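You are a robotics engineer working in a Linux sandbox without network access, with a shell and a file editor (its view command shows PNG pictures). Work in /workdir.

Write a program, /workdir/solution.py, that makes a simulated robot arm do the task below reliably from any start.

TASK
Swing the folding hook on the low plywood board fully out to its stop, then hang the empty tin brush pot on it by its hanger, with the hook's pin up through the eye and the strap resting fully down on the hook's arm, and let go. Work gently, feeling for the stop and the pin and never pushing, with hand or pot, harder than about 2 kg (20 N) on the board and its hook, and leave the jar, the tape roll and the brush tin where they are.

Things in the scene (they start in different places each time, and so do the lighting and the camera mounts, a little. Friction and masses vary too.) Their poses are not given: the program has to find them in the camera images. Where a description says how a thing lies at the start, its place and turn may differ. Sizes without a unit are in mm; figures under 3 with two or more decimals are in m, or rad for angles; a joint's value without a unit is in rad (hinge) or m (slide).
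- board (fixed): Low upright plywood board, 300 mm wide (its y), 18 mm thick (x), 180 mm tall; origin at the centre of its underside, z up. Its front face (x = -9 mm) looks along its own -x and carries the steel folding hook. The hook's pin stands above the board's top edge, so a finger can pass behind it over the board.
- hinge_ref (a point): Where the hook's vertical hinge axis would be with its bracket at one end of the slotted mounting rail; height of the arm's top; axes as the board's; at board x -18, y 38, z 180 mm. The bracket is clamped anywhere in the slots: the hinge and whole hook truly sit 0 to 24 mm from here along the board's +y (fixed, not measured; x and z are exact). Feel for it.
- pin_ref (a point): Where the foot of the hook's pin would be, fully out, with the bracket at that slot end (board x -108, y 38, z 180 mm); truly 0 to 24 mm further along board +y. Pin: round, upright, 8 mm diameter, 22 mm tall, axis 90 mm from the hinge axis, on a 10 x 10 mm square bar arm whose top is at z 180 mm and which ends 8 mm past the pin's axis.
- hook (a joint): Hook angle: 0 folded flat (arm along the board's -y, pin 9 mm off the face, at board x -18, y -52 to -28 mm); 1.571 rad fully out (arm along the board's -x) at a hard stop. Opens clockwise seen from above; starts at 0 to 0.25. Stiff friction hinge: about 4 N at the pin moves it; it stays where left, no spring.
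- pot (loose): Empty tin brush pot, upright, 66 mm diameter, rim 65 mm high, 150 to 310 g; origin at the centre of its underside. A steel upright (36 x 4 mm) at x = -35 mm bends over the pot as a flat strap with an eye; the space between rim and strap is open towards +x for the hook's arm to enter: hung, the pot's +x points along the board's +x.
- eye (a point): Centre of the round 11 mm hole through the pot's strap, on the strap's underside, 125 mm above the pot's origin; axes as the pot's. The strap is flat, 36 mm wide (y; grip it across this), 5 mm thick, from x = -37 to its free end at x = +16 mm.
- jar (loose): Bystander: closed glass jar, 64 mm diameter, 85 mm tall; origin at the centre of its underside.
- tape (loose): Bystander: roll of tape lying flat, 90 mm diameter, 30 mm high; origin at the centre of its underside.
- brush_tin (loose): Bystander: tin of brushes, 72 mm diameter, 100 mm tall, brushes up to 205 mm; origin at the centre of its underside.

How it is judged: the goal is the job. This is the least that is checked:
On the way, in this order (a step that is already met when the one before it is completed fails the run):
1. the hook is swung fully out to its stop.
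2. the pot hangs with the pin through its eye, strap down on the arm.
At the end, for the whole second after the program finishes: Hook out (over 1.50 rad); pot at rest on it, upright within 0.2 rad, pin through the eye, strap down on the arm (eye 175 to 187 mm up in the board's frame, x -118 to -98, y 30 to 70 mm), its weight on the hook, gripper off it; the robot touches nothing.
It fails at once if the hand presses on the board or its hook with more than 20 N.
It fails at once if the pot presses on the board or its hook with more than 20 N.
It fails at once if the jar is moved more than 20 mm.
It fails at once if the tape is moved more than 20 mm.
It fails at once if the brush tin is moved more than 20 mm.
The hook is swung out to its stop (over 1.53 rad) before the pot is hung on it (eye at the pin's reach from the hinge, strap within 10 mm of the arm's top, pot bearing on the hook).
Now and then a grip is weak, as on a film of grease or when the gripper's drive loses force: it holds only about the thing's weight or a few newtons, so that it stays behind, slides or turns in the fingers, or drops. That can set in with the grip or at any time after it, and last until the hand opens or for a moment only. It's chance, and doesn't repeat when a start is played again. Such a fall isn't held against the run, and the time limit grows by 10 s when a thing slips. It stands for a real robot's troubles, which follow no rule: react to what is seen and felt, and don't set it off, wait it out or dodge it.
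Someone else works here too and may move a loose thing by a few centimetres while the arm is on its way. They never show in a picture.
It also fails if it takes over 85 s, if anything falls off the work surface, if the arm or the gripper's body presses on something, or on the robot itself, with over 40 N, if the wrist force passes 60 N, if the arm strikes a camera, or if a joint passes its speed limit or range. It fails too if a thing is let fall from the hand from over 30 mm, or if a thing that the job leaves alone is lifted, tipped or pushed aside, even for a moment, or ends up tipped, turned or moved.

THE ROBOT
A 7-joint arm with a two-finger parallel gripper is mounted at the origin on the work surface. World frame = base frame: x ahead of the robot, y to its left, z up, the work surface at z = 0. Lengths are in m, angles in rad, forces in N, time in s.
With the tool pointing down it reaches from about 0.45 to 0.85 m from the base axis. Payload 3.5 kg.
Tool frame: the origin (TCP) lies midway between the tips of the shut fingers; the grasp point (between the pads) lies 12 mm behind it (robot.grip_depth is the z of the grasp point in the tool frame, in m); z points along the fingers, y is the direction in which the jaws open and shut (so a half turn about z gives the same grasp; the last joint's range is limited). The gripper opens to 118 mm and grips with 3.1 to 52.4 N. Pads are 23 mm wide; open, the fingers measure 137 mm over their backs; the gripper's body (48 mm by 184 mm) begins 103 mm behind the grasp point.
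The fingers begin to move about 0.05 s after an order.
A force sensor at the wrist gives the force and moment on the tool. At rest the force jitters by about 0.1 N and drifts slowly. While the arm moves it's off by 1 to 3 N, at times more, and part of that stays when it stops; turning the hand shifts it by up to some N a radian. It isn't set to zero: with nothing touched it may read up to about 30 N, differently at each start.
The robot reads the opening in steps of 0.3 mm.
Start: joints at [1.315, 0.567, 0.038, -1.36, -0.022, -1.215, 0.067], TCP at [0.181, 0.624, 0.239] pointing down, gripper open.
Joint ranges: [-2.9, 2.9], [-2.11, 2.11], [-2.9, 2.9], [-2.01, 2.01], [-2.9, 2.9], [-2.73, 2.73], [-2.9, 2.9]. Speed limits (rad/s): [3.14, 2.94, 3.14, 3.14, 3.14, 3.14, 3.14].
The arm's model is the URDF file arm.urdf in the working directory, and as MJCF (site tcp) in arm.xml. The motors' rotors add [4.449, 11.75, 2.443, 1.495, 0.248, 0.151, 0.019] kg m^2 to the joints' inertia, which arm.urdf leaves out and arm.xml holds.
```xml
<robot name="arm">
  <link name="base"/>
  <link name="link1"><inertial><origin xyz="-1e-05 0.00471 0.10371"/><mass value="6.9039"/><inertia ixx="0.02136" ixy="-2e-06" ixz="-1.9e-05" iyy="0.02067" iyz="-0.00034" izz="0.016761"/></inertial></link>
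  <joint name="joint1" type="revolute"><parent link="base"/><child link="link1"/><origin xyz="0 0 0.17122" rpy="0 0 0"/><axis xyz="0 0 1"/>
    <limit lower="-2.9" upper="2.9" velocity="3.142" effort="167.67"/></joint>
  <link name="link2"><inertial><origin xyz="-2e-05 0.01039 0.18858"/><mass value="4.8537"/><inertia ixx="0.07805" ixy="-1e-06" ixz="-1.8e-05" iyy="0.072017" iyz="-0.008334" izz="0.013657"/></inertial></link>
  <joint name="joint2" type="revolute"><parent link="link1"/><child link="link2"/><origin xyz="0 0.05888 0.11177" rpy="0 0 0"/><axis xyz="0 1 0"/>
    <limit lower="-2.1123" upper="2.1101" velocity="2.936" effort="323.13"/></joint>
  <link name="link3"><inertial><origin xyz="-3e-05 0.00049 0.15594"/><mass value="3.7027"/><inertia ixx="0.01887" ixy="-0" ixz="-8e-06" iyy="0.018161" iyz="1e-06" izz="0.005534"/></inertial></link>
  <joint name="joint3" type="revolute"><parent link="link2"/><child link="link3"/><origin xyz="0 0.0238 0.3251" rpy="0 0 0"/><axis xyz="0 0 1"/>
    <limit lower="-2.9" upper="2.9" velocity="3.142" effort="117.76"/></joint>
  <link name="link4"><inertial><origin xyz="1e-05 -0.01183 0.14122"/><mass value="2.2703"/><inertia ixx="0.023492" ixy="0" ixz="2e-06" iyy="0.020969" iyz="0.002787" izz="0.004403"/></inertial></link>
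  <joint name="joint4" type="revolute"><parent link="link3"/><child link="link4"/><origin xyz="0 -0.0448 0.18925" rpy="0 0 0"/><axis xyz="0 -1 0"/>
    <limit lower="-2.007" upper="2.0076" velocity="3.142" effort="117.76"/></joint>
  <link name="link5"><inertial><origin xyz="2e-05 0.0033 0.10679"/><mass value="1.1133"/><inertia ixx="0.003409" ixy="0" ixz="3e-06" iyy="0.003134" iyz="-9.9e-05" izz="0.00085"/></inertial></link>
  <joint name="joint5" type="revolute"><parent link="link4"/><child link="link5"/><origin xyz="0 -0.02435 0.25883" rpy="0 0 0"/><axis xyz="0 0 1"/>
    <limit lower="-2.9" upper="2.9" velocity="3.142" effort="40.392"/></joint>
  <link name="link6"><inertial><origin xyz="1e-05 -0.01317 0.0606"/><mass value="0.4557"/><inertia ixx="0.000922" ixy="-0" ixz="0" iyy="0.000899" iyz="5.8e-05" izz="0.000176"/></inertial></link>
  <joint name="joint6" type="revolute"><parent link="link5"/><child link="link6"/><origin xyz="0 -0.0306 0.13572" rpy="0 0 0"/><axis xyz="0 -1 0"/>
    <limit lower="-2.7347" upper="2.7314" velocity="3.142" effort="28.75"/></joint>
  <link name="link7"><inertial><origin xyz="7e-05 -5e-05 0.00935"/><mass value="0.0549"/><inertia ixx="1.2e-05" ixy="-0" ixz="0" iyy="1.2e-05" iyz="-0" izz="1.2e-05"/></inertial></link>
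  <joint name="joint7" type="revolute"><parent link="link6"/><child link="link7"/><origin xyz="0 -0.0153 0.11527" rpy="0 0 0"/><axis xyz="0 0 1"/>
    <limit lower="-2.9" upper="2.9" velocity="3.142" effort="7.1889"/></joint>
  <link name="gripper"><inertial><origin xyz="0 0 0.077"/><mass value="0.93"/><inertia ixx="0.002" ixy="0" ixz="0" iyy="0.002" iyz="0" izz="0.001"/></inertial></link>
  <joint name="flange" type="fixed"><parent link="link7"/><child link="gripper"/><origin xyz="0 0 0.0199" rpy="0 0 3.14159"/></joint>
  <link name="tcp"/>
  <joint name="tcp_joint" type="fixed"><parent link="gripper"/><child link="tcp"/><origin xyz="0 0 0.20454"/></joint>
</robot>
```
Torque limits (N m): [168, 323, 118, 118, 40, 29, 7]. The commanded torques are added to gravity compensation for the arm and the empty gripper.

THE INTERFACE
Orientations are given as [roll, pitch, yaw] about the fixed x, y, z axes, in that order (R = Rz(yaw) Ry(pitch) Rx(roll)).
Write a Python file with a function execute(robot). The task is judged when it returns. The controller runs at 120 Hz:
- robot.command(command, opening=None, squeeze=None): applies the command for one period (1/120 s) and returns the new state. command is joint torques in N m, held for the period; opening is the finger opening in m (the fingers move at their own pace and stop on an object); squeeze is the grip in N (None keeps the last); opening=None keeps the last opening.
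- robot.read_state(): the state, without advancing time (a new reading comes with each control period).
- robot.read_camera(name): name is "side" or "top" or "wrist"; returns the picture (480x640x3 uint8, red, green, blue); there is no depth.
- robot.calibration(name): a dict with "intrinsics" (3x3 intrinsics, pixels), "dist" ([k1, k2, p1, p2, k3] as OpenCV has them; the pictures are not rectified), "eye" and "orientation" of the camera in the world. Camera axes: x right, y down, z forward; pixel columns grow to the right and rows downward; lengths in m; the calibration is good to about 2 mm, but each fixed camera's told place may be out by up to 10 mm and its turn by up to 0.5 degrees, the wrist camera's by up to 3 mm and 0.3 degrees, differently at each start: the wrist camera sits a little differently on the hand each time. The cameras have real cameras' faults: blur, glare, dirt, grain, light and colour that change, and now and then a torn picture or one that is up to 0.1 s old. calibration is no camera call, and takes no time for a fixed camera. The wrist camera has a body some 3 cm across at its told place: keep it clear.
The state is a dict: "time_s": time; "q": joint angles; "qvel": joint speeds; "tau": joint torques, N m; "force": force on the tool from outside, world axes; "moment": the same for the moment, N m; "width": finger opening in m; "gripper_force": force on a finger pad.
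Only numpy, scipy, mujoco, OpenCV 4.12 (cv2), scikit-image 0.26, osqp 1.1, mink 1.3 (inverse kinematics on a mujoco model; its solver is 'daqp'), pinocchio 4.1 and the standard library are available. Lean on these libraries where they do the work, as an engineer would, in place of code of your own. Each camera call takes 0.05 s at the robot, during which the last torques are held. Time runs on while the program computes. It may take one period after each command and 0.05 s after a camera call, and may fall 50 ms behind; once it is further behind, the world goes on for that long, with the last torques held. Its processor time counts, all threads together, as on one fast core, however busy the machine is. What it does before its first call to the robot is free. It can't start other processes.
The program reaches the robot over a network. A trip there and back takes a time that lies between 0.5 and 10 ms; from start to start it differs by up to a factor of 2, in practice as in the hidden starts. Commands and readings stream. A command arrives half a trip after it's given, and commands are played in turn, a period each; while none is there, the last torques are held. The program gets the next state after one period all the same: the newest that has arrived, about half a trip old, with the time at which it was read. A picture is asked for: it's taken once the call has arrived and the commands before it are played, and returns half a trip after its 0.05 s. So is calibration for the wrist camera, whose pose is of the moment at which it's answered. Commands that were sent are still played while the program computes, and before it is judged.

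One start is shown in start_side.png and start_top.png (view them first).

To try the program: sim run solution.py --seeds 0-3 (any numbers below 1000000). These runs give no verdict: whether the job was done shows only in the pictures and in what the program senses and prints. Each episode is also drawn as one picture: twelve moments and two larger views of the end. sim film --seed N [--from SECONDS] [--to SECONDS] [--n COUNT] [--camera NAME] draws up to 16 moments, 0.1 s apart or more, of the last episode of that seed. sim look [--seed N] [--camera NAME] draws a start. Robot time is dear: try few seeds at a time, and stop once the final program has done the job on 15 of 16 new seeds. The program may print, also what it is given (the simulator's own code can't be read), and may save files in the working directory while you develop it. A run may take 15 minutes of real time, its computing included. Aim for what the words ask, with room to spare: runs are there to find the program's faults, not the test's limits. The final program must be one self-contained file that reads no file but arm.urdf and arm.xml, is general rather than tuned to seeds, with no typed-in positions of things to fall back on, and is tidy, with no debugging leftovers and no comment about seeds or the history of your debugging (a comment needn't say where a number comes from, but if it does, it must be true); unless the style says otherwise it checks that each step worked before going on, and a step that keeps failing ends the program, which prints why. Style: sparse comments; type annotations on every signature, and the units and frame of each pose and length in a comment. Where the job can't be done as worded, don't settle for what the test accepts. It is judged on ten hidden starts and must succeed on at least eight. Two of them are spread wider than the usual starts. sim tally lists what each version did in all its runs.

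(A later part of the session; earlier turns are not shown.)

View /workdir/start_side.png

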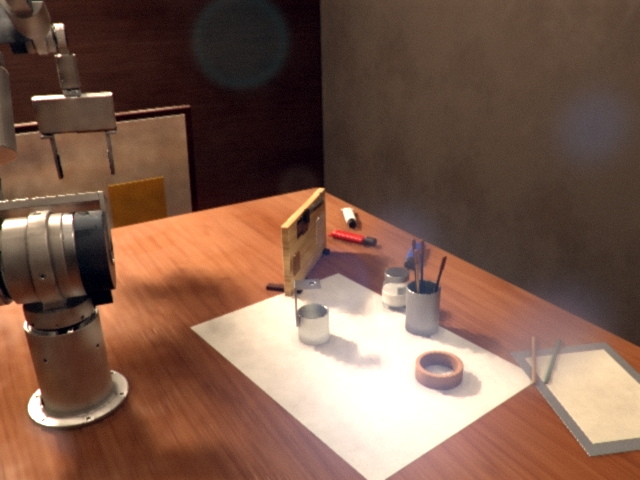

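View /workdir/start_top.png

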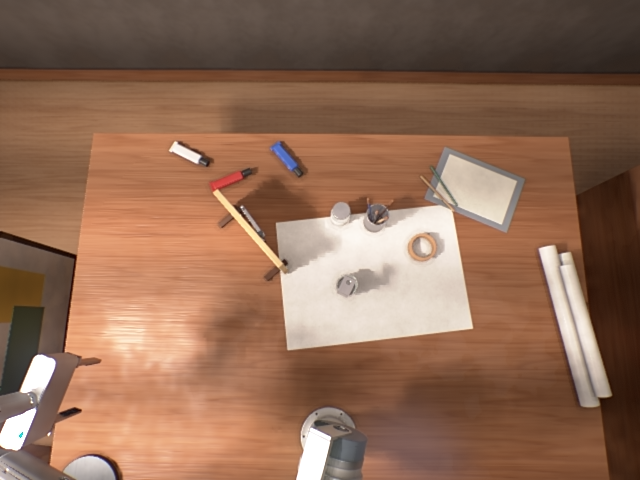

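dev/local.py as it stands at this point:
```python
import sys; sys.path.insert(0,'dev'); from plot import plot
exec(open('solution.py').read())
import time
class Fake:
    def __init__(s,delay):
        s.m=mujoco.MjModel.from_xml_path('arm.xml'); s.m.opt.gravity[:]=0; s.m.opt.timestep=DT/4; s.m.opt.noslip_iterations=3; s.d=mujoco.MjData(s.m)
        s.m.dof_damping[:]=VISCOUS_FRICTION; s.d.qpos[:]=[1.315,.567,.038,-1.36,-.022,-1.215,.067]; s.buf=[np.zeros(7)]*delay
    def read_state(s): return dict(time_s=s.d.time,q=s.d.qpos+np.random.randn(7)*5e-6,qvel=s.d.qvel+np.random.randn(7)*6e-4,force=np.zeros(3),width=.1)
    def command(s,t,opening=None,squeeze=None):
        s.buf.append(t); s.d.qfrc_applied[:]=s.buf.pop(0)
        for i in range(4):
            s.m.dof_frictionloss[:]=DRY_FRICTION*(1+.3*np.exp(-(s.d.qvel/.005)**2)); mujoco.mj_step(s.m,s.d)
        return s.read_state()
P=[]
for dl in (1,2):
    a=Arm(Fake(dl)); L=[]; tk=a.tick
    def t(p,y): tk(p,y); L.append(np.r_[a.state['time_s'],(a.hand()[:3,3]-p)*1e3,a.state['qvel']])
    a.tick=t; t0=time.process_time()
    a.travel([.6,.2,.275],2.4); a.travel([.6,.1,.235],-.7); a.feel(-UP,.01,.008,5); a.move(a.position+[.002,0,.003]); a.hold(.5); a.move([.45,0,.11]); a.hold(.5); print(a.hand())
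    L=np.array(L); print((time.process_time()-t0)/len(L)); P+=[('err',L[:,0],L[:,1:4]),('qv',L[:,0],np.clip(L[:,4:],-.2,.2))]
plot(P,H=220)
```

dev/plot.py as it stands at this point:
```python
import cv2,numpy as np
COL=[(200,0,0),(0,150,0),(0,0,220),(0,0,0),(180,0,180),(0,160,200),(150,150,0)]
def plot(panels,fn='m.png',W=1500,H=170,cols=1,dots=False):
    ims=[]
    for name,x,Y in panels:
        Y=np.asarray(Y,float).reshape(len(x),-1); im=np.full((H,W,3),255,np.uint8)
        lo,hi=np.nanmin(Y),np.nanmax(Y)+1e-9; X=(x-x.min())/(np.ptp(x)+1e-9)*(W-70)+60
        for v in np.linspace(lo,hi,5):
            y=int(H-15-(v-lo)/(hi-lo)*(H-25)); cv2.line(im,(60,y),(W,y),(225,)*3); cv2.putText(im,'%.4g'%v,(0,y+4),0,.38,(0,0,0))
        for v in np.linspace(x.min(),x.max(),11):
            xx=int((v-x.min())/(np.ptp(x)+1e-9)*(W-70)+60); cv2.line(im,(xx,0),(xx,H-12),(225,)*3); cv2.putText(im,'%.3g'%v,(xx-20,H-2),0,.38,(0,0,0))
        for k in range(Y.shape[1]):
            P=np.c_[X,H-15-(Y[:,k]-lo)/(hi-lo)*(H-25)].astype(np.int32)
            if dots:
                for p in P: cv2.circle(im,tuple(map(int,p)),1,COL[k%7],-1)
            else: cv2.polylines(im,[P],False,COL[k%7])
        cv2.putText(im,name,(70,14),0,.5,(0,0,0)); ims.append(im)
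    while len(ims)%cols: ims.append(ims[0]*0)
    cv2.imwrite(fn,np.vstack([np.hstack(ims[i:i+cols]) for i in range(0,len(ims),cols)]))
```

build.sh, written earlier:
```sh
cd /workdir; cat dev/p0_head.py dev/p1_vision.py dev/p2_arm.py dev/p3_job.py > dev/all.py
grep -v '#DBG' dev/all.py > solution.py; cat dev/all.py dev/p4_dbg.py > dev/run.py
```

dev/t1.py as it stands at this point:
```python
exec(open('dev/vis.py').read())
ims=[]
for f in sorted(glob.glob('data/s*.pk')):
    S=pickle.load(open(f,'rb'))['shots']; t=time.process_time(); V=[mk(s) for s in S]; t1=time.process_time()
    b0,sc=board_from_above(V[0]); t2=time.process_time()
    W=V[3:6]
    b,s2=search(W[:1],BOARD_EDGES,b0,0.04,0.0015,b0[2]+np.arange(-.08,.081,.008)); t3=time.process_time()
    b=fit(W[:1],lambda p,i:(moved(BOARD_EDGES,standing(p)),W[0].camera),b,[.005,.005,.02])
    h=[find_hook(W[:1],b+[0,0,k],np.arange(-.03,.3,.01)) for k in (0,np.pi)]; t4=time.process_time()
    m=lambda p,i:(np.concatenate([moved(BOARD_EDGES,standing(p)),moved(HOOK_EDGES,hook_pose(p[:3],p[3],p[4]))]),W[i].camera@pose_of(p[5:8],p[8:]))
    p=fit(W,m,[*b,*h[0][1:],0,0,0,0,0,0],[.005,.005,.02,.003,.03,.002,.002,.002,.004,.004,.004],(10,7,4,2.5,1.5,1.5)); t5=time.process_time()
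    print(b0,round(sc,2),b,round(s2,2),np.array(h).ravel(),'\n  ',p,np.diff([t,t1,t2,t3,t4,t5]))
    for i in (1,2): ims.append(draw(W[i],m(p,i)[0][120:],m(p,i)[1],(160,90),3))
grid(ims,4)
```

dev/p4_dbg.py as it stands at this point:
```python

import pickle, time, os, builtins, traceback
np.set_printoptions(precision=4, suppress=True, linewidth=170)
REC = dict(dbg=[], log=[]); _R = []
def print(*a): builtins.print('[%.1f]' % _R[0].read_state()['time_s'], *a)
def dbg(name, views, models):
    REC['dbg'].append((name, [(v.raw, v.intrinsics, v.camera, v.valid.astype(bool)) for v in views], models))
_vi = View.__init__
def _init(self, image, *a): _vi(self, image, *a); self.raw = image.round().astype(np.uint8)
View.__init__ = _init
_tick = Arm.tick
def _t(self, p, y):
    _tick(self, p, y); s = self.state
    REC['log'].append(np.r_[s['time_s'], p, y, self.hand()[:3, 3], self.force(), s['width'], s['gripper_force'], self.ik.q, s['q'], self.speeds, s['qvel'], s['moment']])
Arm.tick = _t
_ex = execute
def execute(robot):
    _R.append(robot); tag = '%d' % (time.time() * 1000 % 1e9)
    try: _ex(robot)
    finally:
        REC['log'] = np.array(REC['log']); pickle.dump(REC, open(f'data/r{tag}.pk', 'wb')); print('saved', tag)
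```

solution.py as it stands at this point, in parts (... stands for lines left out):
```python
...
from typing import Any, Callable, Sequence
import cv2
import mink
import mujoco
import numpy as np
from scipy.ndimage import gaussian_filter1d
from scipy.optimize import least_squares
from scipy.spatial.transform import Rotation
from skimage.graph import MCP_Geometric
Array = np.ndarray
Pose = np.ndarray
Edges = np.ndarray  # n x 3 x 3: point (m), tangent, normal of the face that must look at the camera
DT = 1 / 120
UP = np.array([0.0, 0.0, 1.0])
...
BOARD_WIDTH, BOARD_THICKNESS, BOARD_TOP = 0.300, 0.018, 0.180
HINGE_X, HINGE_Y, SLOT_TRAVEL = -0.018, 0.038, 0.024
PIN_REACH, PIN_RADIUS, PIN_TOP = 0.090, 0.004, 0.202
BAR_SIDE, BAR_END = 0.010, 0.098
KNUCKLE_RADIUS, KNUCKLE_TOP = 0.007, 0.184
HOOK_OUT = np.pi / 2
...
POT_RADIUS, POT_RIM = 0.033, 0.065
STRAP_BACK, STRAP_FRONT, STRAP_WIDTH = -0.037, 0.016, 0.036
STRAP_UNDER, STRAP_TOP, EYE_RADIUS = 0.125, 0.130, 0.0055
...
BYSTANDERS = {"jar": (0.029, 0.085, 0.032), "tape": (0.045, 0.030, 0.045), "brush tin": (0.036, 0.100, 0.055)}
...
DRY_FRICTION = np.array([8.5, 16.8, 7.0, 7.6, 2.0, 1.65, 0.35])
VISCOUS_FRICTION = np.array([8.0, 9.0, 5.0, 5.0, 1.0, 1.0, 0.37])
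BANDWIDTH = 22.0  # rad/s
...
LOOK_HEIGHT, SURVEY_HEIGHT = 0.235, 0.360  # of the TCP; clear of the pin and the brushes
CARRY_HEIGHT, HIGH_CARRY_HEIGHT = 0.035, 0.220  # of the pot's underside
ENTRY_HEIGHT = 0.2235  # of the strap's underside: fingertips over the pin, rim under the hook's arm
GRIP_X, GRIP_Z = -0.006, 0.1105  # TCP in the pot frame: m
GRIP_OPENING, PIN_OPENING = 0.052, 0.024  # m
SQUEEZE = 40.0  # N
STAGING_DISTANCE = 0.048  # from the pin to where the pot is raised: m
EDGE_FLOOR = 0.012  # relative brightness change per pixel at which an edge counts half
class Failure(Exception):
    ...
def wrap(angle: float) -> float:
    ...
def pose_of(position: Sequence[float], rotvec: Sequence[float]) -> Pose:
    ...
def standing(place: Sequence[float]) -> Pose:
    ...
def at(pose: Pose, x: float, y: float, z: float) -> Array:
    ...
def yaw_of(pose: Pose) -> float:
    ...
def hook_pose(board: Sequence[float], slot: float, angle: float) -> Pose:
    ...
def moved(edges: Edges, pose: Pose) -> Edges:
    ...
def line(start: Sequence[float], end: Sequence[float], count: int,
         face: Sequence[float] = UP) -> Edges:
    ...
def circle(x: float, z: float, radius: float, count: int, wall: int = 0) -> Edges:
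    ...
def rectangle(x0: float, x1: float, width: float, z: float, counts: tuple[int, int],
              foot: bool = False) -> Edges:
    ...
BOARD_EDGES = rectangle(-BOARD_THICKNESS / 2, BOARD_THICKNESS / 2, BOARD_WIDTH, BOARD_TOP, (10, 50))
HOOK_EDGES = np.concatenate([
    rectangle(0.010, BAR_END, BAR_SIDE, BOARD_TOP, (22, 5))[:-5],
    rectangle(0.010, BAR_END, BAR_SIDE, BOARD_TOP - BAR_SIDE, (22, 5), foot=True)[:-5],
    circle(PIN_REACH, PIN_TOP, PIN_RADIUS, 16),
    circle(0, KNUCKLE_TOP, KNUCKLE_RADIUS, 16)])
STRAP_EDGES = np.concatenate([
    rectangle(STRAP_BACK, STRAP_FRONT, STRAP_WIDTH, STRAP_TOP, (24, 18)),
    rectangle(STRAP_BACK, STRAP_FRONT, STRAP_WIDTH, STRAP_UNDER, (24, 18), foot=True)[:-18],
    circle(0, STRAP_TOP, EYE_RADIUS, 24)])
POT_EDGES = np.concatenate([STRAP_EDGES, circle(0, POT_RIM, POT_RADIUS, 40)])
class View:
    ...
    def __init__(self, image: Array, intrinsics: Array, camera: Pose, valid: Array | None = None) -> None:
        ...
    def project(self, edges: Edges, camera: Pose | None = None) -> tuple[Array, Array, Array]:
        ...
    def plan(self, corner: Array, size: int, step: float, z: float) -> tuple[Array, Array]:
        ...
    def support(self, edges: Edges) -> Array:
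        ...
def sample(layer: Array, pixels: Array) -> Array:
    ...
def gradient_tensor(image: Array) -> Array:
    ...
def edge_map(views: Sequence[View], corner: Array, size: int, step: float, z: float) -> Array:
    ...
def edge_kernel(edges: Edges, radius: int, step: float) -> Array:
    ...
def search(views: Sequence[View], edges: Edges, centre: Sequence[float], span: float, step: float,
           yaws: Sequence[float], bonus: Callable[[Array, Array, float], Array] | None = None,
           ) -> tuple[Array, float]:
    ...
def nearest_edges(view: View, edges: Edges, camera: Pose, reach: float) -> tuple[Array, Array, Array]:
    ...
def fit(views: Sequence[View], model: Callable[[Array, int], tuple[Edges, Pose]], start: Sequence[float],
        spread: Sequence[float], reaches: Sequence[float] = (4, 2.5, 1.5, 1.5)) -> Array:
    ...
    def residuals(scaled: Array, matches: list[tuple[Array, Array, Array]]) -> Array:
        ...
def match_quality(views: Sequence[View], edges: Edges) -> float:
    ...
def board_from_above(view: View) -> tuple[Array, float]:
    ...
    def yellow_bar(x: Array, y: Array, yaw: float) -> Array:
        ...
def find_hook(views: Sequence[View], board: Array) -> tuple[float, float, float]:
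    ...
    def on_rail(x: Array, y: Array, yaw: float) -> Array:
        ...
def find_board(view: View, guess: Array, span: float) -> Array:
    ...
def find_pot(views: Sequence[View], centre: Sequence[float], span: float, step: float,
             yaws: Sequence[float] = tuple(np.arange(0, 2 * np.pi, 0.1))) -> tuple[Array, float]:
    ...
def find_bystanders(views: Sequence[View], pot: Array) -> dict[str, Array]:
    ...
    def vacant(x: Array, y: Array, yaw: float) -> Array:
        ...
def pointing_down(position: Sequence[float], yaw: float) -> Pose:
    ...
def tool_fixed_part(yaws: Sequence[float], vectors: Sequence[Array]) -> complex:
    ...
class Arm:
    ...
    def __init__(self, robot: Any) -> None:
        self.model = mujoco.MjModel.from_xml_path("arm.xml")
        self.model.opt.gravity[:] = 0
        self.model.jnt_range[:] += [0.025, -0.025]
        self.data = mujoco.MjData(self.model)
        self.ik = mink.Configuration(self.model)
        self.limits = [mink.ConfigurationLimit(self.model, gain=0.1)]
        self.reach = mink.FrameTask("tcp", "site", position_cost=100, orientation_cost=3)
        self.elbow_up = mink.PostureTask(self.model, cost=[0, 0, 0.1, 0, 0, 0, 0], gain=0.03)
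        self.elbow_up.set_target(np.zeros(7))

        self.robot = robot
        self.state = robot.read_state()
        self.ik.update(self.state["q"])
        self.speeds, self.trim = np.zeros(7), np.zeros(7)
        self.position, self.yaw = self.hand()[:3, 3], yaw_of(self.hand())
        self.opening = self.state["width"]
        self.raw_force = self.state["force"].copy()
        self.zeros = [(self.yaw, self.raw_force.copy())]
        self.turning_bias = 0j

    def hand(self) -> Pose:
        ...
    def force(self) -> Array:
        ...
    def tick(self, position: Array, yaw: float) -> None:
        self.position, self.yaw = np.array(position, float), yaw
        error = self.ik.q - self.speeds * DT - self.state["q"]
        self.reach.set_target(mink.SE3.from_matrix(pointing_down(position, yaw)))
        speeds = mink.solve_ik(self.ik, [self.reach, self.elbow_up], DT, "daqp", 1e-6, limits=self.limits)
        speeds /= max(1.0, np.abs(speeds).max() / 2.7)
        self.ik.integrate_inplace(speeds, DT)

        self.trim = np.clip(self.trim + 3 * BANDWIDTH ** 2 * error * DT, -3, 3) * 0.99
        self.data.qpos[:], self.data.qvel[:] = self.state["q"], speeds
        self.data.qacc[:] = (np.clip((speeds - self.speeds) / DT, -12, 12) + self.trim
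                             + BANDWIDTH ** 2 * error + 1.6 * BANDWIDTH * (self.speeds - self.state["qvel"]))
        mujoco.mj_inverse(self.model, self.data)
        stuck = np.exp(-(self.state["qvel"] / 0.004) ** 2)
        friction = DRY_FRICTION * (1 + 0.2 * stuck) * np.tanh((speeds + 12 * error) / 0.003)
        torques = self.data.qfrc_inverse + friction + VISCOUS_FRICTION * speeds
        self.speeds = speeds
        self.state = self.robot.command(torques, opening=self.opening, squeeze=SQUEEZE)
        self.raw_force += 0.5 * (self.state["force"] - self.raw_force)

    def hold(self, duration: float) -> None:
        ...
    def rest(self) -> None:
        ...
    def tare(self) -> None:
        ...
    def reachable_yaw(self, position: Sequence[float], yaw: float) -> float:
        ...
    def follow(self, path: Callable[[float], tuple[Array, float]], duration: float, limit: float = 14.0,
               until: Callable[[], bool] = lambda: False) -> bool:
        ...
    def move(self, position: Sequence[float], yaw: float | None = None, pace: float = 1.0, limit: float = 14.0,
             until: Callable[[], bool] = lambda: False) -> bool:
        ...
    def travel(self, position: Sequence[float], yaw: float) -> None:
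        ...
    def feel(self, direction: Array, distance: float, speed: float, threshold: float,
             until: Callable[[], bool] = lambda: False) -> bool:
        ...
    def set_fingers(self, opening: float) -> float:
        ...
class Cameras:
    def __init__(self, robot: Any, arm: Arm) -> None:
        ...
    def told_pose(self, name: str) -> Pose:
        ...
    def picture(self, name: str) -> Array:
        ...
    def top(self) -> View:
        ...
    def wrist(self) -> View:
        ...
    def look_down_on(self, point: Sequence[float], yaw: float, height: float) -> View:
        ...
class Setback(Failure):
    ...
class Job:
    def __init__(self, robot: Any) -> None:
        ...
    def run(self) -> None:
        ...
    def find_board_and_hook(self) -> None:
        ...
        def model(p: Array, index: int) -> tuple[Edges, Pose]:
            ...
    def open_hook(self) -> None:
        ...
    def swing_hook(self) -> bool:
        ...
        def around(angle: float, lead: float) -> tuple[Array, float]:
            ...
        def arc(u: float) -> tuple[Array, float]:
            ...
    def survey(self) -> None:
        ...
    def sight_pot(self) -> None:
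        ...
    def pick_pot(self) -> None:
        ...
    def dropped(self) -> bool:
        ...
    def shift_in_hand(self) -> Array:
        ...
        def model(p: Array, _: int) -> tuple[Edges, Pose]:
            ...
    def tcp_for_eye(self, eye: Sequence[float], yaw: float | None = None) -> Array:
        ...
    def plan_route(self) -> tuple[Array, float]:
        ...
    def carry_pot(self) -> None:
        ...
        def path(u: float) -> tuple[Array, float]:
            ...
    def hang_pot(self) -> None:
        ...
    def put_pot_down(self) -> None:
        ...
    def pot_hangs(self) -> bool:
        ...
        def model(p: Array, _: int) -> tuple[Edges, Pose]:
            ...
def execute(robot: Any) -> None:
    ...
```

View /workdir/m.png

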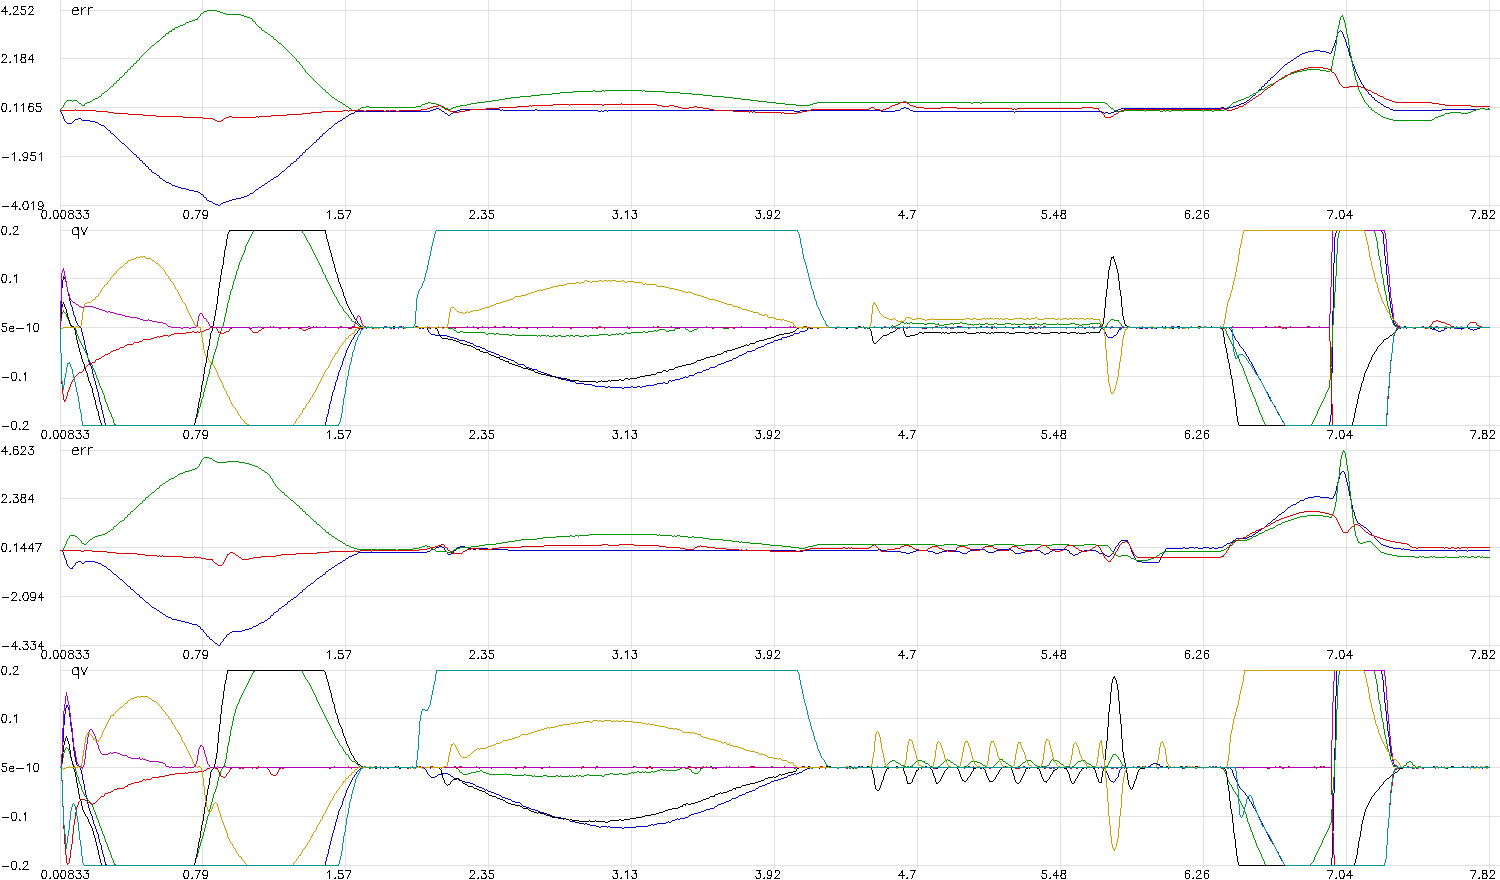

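```bash
cd /workdir; sed -i 's/cost=\[0, 0, 0.1, 0, 0, 0, 0\]/cost=[0, 0, 30, 0, 0, 0, 0]/; s/error = self.ik.q - self.speeds \* DT - self.state/error = self.ik.q - self.state/' dev/p2_arm.py; sh dev/build.sh; python dev/local.py; sim run dev/run.py --seeds 2
cat > dev/rv.py <<'E'
import sys; sys.path.insert(0,'dev'); import pickle,glob
exec(open('solution.py').read())
np.set_printoptions(precision=4,suppress=True,linewidth=170); cv2.setNumThreads(1)
src=open('dev/vis.py').read(); exec(src[src.index('def draw'):])
def load(tag):
    import os
    f=sorted(glob.glob('data/r*.pk'),key=os.path.getmtime)[int(tag)] if len(str(tag))<4 else f'data/r{tag}.pk'
    return pickle.load(open(f,'rb'))
def mkv(t):
    v=View(t[0],t[1],t[2],t[3].astype(np.float32)); v.raw=t[0]; return v
if __name__=='__main__' and sys.argv[0].endswith('rv.py'):
    ims=[]
    for tag in sys.argv[2:]:
      for name,vs,ms in load(tag)['dbg']:
        if sys.argv[1]!='all' and name not in sys.argv[1].split(','): continue
        for t,(E,cam) in zip(vs,ms):
            im=draw(mkv(t),E,cam,*{'board':((480,360),1),'survey':((640,480),.75),'out':((240,180),2)}.get(name,((160,120),3)))
            cv2.putText(im,name+' '+tag,(5,15),0,.5,(0,0,255),2); ims.append(im)
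    grid(ims,4)
E
python dev/rv.py all -1
```

View /workdir/m.png

```text
[[ 7.61232606e-01 -6.42783711e-01 -8.57555891e-02  4.50376956e-01]
 [-6.44039218e-01 -7.64829038e-01  1.58123187e-02  3.77562461e-05]
 [-7.57522656e-02  4.31931099e-02 -9.96190719e-01  1.10007679e-01]
 [ 0.00000000e+00  0.00000000e+00  0.00000000e+00  1.00000000e+00]]
0.0012375598892438763
[[ 7.61056877e-01 -6.42801828e-01 -8.71678877e-02  4.49760919e-01]
 [-6.44097109e-01 -7.64774206e-01  1.61036784e-02  1.23656632e-04]
 [-7.70152260e-02  4.38887692e-02 -9.96063467e-01  1.09936873e-01]
 [ 0.00000000e+00  0.00000000e+00  0.00000000e+00  1.00000000e+00]]
0.0010203434376996807
seed 2: ran (50.43 s, 2.41 s of it while the program computed)
  peaks (forces smoothed over 0.04 s; joint_speed as a share of its limit): {'wrist_N': 8.62, 'joint_speed': 0.78}; upsets: ['pot was moved 19 mm at 27.1 s']
  printed:
    [0.8] top [0.472 0.176 2.31 ] 1.4251494407653809
    [7.2] hook 0.48601922392845154 0.011204881251317364 0.18999999999999995 (-0.0013909849839483653+0.00013656692831353324j)
    [7.2] fit [ 0.4629  0.1724  2.2954  0.0142  0.1826 -0.0008  0.0004 -0.0016  0.0002 -0.0014 -0.0004]
    [16.6] drag 4.559641606960843 5.868383745671632 pad 0.016762146855669006 0.014180989068646078 0.024055
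    [19.1] out True 0.013874728102548025 1.5690376698176611 [ 0.0001 -3.0457 -0.    ]
    [22.6] survey [ 0.6128 -0.2613  3.1318] 0.37730731251305716
    [24.3] survey [ 0.4523 -0.1447  6.0936] 0.578913791130624
    [24.3] jar [ 0.6103 -0.2847  0.    ] 0.5232279300689697
    [24.3] tape [ 0.6903 -0.3647  0.    ] 0.254966139793396
    [24.3] brush tin [ 0.7063 -0.1807  0.    ] 0.4734184443950653
    [26.1] sight [ 0.4518 -0.1448  6.097 ] 0.7559091378942258
    [27.9] near [ 0.0163 -0.0089 -0.0062] 0.7314840212119137
    [27.9] 27.9 s: the pot has been moved
    [29.9] sight [ 0.4684 -0.154   6.0899] 0.7394409286907834
    [31.8] near [-0.0003  0.0002 -0.0012] 0.7590357539319815
    [33.5] inhand [ 0.4456  0.4677  1.483  12.8666] 0.626260799278275 0.035375 39.999216198921204
    [33.7] route [ 0.4684 -0.154 ] [0.5014 0.005 ] 54 0.04004540280556848 0.022844130846547156 0.022844130846547156
    [39.1] inhand [ 0.5414  0.0905  1.3965 -1.3028] 0.6739401520945923 0.035375 39.998998939991
    [41.0] probe 0j True 0.20049991212389673 [-0.0336 -0.2587  3.6012]
    [42.1] probe (0.002+0j) True 0.2008207156627081 [-0.1917 -0.3931  3.5555]
    [43.3] probe (-0.002+2.4492935982947063e-19j) True 0.20055519698731866 [-0.143  -0.9145  3.714 ]
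    [44.4] probe (0.0010000000000000002+0.0017320508075688772j) True 0.2007693772920937 [-0.1323 -0.8008  3.5021]
    [47.4] probe (-0.0010000000000000009-0.0017320508075688767j) True 0.17868189986047084 [ 0.4689 -1.3351  4.5142]
    [49.1] hangs [  1.5214   0.6034   0.9438  -2.8751 -12.1638] 0.6199674409656496
    [49.1] The pot hangs on the hook.
    [49.1] saved 216759762
seed 2 drawn, picture: /workdir/pics/film_10_2.png
1 run
```

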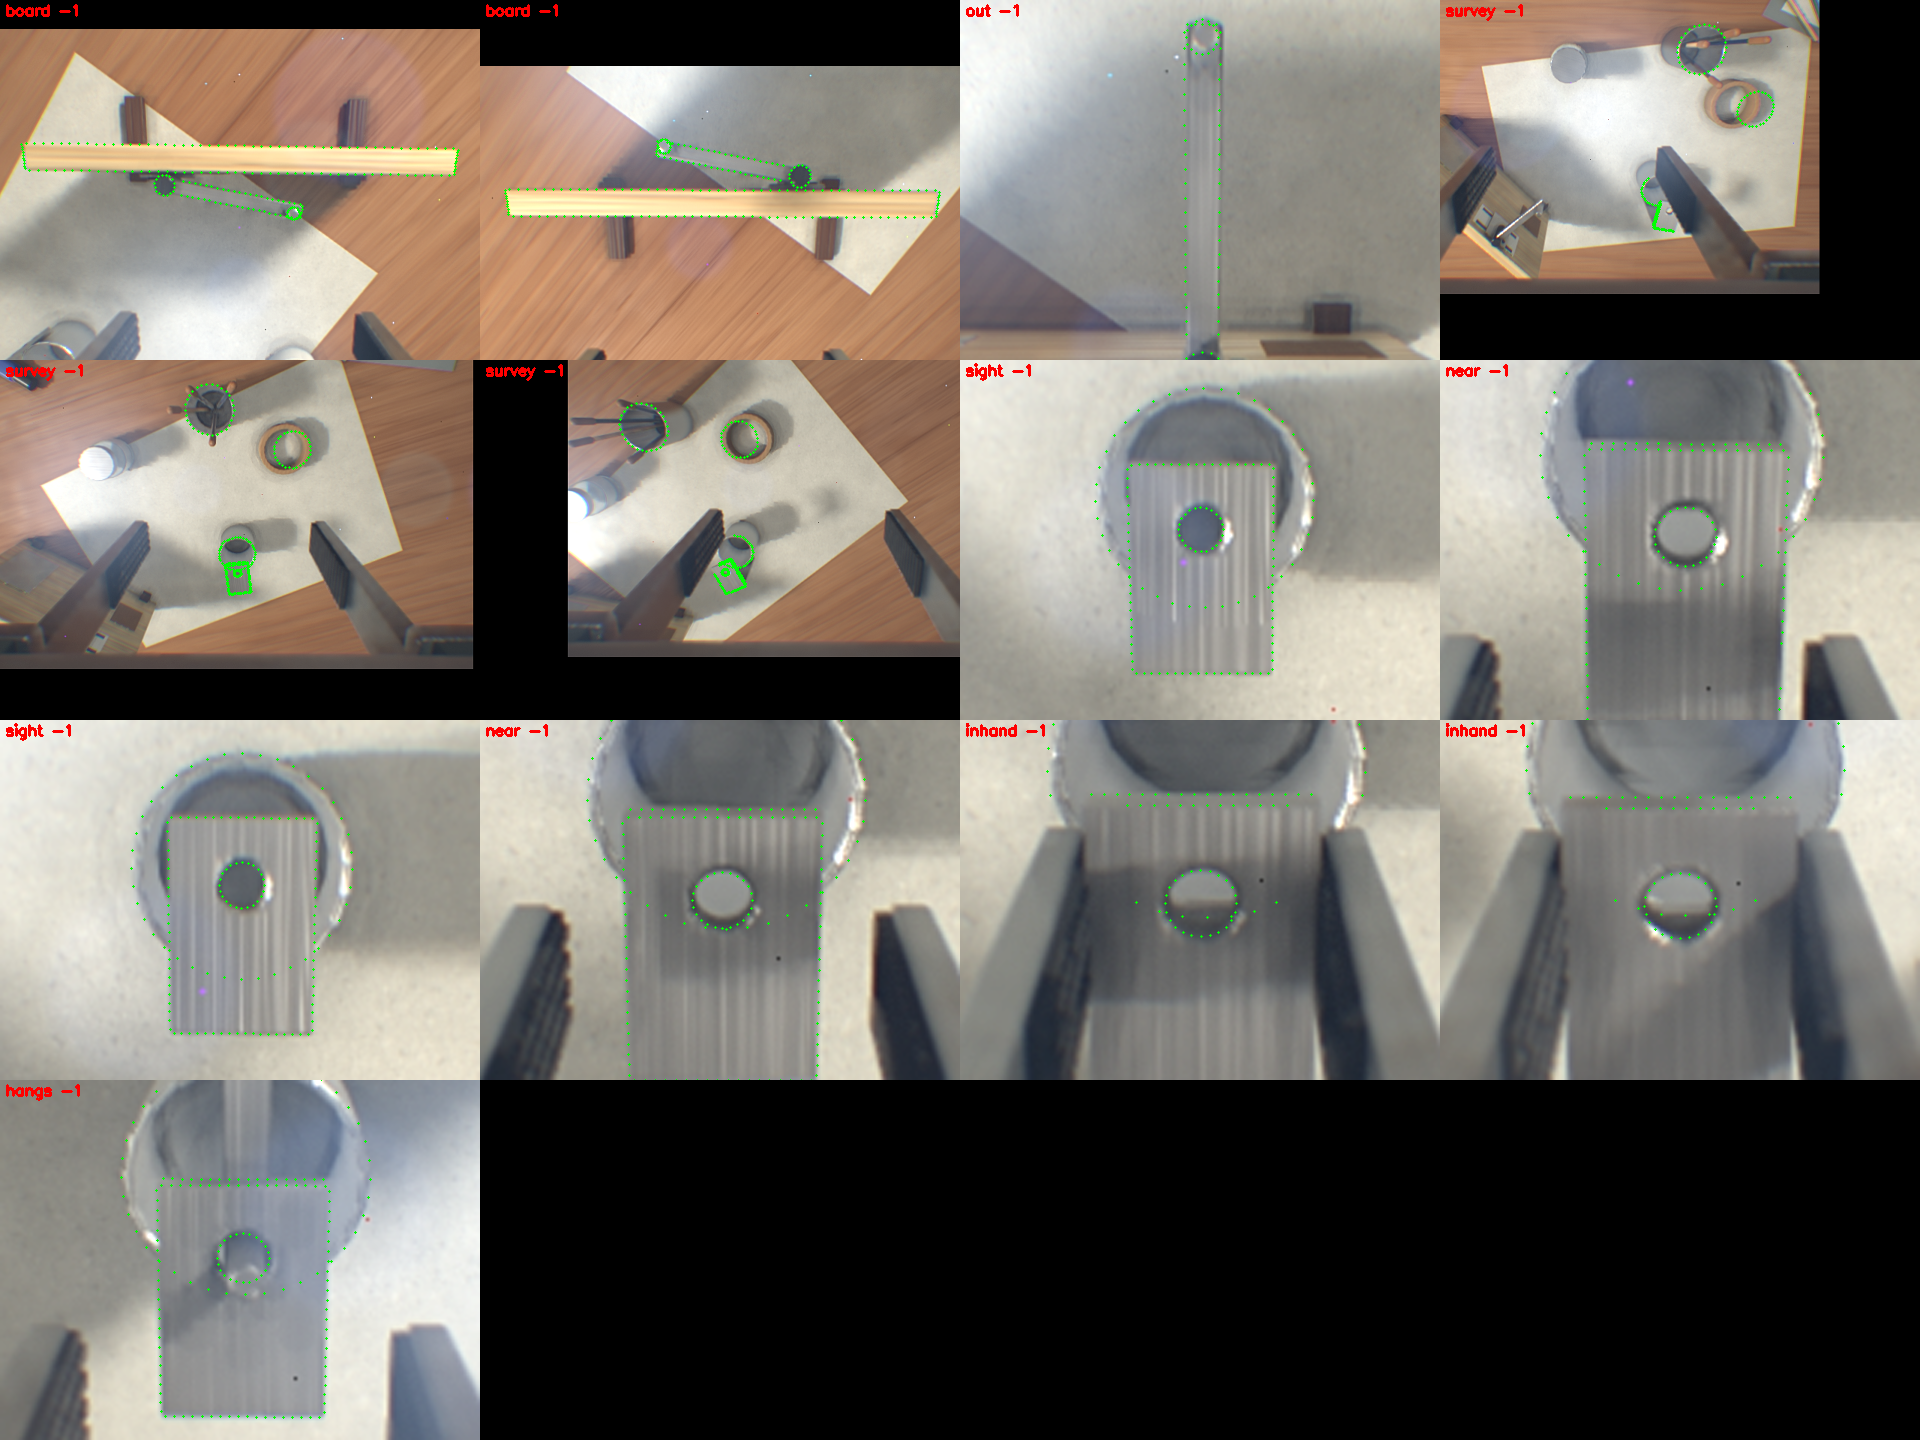

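```bash
cd /workdir; cat > dev/lg.py <<'E'
exec(open('dev/rv.py').read()); from plot import plot
L=load(sys.argv[1])['log']; P=[]
for a in sys.argv[2:]:
    t0,t1=map(float,a.split('-')); M=L[(L[:,0]>t0)&(L[:,0]<t1)]; t=M[:,0]
    P+=[('pos',t,(M[:,5:8]-M[-1,5:8])*1e3),('err',t,(M[:,5:8]-M[:,1:4])*1e3),('F',t,M[:,8:11]),('width,gf',t,np.c_[M[:,11]*1e3,M[:,12]])]
plot(P,'m2.png',W=900,H=220,cols=2)
E
python dev/lg.py 216759762 10.5-17 15.2-17 39-48
```

View /workdir/m2.png

View /workdir/pics/film_10_2.png

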